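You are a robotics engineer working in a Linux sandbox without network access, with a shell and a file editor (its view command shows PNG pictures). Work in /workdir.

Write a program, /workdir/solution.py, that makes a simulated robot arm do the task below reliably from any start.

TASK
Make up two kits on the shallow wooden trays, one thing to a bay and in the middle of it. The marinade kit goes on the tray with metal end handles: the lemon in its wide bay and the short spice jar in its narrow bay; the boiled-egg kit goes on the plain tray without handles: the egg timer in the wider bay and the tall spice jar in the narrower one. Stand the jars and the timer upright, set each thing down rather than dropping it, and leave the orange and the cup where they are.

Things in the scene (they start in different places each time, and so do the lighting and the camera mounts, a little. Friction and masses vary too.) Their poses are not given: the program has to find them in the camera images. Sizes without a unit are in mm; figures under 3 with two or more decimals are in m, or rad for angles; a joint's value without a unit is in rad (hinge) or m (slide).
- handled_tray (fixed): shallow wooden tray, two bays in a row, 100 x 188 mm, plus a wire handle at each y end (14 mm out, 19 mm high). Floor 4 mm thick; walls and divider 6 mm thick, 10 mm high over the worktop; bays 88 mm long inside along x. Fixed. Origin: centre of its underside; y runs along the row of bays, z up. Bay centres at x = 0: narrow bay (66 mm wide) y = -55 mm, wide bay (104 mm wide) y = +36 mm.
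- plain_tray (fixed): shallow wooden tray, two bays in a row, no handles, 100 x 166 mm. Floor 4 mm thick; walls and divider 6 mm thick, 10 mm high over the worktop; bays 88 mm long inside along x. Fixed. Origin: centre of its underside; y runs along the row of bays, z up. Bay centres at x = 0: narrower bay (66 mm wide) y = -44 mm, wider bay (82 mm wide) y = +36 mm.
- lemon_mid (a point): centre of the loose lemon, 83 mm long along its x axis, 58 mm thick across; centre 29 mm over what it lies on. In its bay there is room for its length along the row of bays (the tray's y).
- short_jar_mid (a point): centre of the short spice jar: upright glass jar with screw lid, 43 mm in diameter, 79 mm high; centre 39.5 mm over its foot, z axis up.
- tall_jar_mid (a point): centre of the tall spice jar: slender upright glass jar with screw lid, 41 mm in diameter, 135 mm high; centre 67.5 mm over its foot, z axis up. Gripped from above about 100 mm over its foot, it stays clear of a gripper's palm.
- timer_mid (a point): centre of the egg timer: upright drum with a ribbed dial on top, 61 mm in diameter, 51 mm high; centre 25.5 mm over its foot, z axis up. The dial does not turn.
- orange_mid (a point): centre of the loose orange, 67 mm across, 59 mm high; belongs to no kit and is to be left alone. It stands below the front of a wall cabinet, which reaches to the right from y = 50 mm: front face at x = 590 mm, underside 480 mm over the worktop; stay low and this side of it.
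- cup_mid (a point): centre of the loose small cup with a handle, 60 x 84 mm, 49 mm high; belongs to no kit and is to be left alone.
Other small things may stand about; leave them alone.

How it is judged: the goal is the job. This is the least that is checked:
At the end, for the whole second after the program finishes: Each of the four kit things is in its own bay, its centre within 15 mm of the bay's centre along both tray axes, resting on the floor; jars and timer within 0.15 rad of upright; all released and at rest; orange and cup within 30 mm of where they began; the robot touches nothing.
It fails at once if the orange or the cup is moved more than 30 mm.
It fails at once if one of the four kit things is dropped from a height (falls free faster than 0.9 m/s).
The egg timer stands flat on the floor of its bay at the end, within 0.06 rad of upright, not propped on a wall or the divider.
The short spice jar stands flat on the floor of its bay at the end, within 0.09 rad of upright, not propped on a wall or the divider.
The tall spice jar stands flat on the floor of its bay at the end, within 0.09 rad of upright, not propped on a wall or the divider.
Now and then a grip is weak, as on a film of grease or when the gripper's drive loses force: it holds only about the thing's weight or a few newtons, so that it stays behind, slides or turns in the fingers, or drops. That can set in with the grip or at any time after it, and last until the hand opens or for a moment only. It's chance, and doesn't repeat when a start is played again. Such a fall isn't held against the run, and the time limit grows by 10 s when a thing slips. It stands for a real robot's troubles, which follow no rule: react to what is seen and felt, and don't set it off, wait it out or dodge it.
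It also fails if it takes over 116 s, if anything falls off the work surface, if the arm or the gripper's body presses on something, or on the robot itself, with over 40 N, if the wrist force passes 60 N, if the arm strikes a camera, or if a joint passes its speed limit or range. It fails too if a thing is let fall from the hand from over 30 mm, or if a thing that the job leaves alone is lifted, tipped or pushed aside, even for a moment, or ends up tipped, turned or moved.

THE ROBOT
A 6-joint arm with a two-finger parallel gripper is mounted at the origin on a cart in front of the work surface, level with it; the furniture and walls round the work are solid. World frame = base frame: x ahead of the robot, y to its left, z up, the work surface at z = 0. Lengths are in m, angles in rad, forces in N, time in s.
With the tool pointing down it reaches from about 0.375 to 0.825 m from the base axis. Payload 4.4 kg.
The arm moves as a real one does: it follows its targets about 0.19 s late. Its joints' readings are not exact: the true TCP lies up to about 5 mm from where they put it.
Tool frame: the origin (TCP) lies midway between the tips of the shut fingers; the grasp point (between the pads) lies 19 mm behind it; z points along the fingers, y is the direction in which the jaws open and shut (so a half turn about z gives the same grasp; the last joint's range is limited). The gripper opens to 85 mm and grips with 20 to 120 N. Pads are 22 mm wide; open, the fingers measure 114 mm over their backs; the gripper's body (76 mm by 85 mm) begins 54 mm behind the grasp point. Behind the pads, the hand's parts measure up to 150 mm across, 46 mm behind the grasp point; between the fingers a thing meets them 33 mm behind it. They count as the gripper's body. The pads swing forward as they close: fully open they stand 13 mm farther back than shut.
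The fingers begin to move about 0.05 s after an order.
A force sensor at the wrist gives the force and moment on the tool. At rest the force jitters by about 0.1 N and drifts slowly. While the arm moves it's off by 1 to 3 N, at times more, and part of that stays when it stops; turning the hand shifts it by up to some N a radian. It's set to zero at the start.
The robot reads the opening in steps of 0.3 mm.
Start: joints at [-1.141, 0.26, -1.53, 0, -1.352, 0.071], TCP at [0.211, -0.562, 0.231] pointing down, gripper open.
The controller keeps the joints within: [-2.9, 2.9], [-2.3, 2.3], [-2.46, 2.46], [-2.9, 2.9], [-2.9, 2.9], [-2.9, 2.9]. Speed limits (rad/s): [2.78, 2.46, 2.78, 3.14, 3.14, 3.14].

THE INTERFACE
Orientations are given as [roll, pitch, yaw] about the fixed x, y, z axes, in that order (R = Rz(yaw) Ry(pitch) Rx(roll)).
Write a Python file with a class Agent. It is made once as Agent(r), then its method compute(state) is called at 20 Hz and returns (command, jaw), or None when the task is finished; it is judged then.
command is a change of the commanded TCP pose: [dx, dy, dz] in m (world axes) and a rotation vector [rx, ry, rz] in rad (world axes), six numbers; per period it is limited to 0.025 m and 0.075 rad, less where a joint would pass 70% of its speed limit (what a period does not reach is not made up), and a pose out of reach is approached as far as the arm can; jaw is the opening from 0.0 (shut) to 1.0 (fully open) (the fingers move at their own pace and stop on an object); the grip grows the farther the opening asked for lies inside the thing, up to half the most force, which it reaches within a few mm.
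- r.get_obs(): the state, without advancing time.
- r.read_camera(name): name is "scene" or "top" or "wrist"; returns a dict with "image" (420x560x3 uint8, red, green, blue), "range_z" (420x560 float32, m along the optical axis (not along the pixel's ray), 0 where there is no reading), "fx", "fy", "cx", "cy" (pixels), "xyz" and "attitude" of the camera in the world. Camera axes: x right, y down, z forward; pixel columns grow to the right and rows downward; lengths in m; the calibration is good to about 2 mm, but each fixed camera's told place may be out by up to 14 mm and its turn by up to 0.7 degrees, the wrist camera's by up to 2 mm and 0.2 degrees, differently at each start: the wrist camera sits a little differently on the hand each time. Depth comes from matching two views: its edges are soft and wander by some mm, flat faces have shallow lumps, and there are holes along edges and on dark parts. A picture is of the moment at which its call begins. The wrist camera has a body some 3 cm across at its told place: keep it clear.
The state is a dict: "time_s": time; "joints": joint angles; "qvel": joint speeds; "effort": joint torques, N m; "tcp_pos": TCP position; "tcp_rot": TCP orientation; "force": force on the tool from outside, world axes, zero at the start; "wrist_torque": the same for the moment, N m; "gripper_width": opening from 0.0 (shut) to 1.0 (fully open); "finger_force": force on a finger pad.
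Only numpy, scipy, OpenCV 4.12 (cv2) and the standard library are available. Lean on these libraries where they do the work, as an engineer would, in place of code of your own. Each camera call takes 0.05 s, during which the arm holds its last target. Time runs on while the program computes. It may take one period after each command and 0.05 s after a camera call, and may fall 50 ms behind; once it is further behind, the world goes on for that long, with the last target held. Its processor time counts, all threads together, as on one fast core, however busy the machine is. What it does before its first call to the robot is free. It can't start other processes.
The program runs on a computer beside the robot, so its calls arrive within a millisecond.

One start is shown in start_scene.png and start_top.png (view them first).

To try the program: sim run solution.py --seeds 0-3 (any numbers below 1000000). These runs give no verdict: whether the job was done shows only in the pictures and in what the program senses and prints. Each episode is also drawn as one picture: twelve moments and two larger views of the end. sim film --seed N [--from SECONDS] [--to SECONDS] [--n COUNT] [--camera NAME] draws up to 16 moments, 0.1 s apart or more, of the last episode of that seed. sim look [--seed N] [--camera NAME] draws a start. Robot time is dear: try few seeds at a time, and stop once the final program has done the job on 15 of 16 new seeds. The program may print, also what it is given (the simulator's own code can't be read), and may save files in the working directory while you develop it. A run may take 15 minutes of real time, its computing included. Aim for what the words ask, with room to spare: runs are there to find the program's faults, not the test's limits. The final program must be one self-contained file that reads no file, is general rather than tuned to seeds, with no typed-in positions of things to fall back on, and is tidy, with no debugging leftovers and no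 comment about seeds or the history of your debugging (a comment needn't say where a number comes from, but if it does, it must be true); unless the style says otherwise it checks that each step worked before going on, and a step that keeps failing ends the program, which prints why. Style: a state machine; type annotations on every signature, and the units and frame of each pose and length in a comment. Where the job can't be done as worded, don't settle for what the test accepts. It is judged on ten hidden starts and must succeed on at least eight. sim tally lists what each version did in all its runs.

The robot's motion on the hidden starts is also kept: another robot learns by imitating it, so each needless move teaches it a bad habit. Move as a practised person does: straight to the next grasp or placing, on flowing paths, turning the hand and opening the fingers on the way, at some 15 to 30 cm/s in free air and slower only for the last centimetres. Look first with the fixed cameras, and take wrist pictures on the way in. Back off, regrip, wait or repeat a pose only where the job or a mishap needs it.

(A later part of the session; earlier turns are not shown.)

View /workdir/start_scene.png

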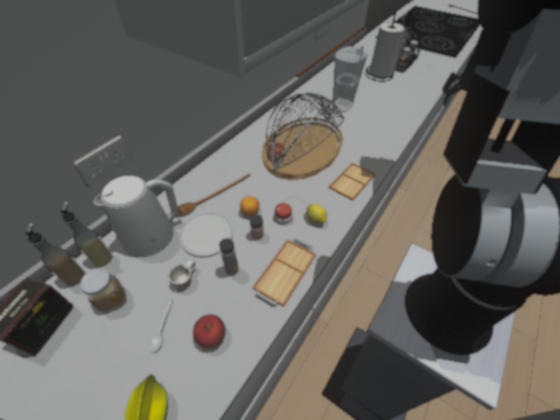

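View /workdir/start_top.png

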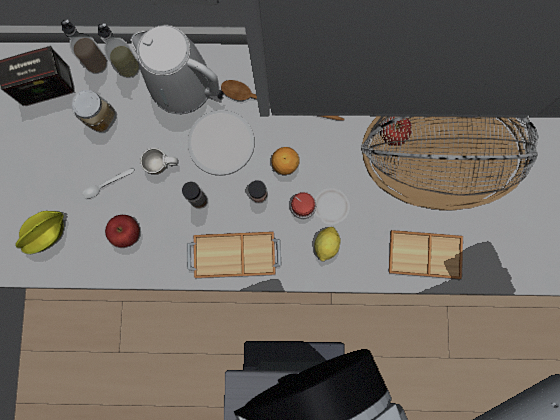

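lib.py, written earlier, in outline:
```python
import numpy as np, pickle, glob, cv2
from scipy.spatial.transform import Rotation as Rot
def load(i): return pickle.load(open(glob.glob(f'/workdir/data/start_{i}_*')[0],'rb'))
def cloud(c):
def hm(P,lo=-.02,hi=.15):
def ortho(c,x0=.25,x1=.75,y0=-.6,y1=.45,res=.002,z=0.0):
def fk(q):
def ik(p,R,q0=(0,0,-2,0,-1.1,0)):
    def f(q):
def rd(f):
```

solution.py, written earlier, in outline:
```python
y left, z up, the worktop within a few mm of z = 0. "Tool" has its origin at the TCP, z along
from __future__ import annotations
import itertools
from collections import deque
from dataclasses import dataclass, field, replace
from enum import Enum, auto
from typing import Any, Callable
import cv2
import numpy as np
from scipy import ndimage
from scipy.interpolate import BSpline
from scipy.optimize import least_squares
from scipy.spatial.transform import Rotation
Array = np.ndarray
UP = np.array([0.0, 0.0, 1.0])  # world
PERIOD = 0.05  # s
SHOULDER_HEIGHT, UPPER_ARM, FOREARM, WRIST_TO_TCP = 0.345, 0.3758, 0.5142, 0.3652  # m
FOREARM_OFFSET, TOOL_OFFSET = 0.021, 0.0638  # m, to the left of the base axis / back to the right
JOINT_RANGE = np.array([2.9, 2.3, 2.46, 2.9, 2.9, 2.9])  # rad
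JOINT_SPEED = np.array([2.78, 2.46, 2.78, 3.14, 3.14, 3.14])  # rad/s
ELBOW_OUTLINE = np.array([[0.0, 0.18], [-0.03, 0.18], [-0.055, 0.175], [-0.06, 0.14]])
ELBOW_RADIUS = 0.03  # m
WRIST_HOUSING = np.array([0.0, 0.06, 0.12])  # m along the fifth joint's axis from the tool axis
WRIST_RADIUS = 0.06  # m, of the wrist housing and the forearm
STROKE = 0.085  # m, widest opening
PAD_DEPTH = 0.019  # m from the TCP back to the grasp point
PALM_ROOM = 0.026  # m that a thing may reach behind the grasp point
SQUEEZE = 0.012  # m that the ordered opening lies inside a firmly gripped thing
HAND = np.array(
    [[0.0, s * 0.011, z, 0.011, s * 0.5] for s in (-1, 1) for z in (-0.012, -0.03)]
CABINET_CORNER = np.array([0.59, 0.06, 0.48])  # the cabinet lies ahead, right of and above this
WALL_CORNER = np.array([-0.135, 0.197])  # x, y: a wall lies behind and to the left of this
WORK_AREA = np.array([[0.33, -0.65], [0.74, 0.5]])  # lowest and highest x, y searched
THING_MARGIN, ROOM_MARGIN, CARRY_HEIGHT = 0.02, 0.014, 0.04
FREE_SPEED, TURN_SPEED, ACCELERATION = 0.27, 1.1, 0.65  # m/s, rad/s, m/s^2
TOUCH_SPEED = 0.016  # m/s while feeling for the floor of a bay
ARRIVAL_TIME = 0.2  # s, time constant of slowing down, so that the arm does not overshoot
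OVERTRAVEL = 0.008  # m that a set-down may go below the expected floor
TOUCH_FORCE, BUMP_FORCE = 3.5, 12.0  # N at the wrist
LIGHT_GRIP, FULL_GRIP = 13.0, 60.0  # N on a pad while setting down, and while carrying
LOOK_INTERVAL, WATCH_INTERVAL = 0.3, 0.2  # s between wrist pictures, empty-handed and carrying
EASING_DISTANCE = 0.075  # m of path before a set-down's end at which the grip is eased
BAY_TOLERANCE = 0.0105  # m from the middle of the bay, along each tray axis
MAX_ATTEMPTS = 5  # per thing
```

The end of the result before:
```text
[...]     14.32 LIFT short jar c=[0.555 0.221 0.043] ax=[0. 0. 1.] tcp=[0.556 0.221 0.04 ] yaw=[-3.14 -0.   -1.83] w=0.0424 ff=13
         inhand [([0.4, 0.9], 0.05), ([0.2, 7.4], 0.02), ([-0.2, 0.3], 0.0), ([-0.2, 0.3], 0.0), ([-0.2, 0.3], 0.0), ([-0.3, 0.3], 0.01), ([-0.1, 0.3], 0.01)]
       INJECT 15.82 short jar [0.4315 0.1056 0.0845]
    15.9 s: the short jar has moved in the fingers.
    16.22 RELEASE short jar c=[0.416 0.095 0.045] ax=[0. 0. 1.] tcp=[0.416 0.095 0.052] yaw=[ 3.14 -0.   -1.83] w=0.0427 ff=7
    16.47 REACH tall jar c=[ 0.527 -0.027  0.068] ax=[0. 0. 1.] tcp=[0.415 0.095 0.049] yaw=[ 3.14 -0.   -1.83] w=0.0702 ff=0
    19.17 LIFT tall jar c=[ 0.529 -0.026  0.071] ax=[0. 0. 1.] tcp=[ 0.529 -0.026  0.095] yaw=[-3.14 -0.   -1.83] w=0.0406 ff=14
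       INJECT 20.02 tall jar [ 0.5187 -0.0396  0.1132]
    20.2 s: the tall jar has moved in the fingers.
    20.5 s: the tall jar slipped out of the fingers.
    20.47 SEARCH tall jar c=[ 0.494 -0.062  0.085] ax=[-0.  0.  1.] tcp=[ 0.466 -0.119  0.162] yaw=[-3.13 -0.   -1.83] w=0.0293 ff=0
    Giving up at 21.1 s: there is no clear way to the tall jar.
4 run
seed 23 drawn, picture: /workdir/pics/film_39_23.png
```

```bash
cd /workdir; cat > replay.py <<'E'
from lib import *
import solution as S
def agent(tag,t):
    L=rd(tag)
    class R:
        def get_obs(s): return s.st
        def read_camera(s,n): return s.c
    r=R();r.st=L[0];r.c=dec(L[0]['pics'][0][2]);a=S.Agent(r);a.survey()
    l=[l for l in L if l['time_s']<=t][-1]
    r.st=l;a.arm.read(l);a.arm.ordered=a.arm.pose;a.floor=l['floor'];a.arm.jaw=l['jaw']
    s0=a.trays['plain'].pose.copy()
    for th,x in zip(a.things,l['things']): th.solid=S.Solid(th.solid.kind,x[0],x[1]);th.refined,th.lost,th.placed=x[2:];th.attempts=1
    for tr,x in zip(a.trays.values(),l['trays']): tr.pose,tr.base,tr.refined=x
    a.clutter.shift=(a.trays['plain'].pose-s0)*[1,1,0]
    a.target=[t for t in a.things if t.solid.kind.name==l['target']][0]
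    return a,r,L
def diag(a):
    th=a.target;so=th.solid;sp=a.space(th);print(so.centre,so.axis)
    P,c=S.grasp_options(so,a.floor)
    for i in range(len(c)):
        g,m=sp.gaps(P[i],so.kind.opening);k=np.argmin(g[1:]/m[1:])+1
        pl,pc=S.rank_places(sp,so.to_tool(P[i]),P[i],a.seat(th));g2,_=sp.gaps(pl[0],so.kind.opening);k2=np.argmin(g2[1:]/m[1:])+1
        print(i,'z',P.rot[i][:,2].round(2),'x',P.rot[i][:,0].round(2),'q',S.solve_arm(P[i])[0].round(2),'h %.3f worst %d %.3f'%(g[0],k,g[k]),'turn %.2f rim %.2f'%(S.turning(a.arm.ordered,P[i:i+1])[0],S.rim_cost(P[i:i+1],so.kind.opening,list(a.trays.values()))[0]),'place %.2f %d %.3f'%(pc[0],k2,g2[k2]))
E
python3 -c "
from replay import *
a,r,L=agent('76062',99);diag(a)"; echo '(0 floor; 1-17 hand; 18-20 housing; 21-26 cabinet; 27-30 wall; 31-36 joints; 37,38 sing)'
```

View /workdir/pics/film_39_23.png

```text
[ 0.4039 -0.0708  0.0241] [-0.9954 -0.096  -0.0071]
0 z [ 0.83  0.08 -0.56] x [-0.56 -0.05 -0.83] q [-1.18 -0.04 -2.79  1.58 -0.92  0.48] h 0.009 worst 33 -0.033 turn 0.17 rim 0.00 place 0.21 21 0.020
1 z [ 0.7   0.07 -0.71] x [-0.71 -0.07 -0.7 ] q [-0.75 -0.49 -2.83  1.22 -0.59  1.31] h 0.012 worst 33 -0.037 turn 0.14 rim 0.00 place 0.19 24 0.035
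2 z [ 0.54  0.05 -0.84] x [-0.83 -0.08 -0.55] q [-0.35 -0.55 -2.78  0.58 -0.44  2.23] h 0.012 worst 29 -0.072 turn 0.13 rim 0.00 place 0.17 15 0.035
3 z [ 0.37  0.04 -0.93] x [-0.93 -0.09 -0.37] q [-0.19 -0.39 -2.66  0.21 -0.53  2.69] h 0.011 worst 29 -0.043 turn 0.13 rim 0.00 place 0.17 36 0.031
4 z [ 0.18  0.02 -0.98] x [-0.98 -0.09 -0.18] q [-0.12 -0.2  -2.49  0.06 -0.68  2.88] h 0.010 worst 33 -0.003 turn 0.12 rim 0.00 place 0.17 20 0.026
5 z [ 0.83  0.08 -0.56] x [0.56 0.05 0.83] q [-1.18 -0.04 -2.79  1.58 -0.92 -2.66] h 0.012 worst 33 -0.033 turn 2.27 rim 0.00 place 0.21 21 0.020
6 z [ 0.7   0.07 -0.71] x [0.71 0.07 0.7 ] q [-0.75 -0.49 -2.83  1.22 -0.59 -1.83] h 0.012 worst 33 -0.037 turn 2.25 rim 0.00 place 0.19 17 0.050
7 z [ 0.54  0.05 -0.84] x [0.83 0.08 0.55] q [-0.35 -0.55 -2.78  0.58 -0.44 -0.91] h 0.012 worst 29 -0.072 turn 0.22 rim 0.00 place 0.17 15 0.035
8 z [ 0.37  0.04 -0.93] x [0.93 0.09 0.37] q [-0.19 -0.39 -2.66  0.21 -0.53 -0.45] h 0.011 worst 29 -0.043 turn 0.20 rim 0.00 place 0.17 11 0.051
9 z [ 0.18  0.02 -0.98] x [0.98 0.09 0.18] q [-0.12 -0.2  -2.49  0.06 -0.68 -0.26] h 0.010 worst 33 -0.003 turn 0.18 rim 0.00 place 0.17 20 0.026
(0 floor; 1-17 hand; 18-20 housing; 21-26 cabinet; 27-30 wall; 31-36 joints; 37,38 sing)
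```

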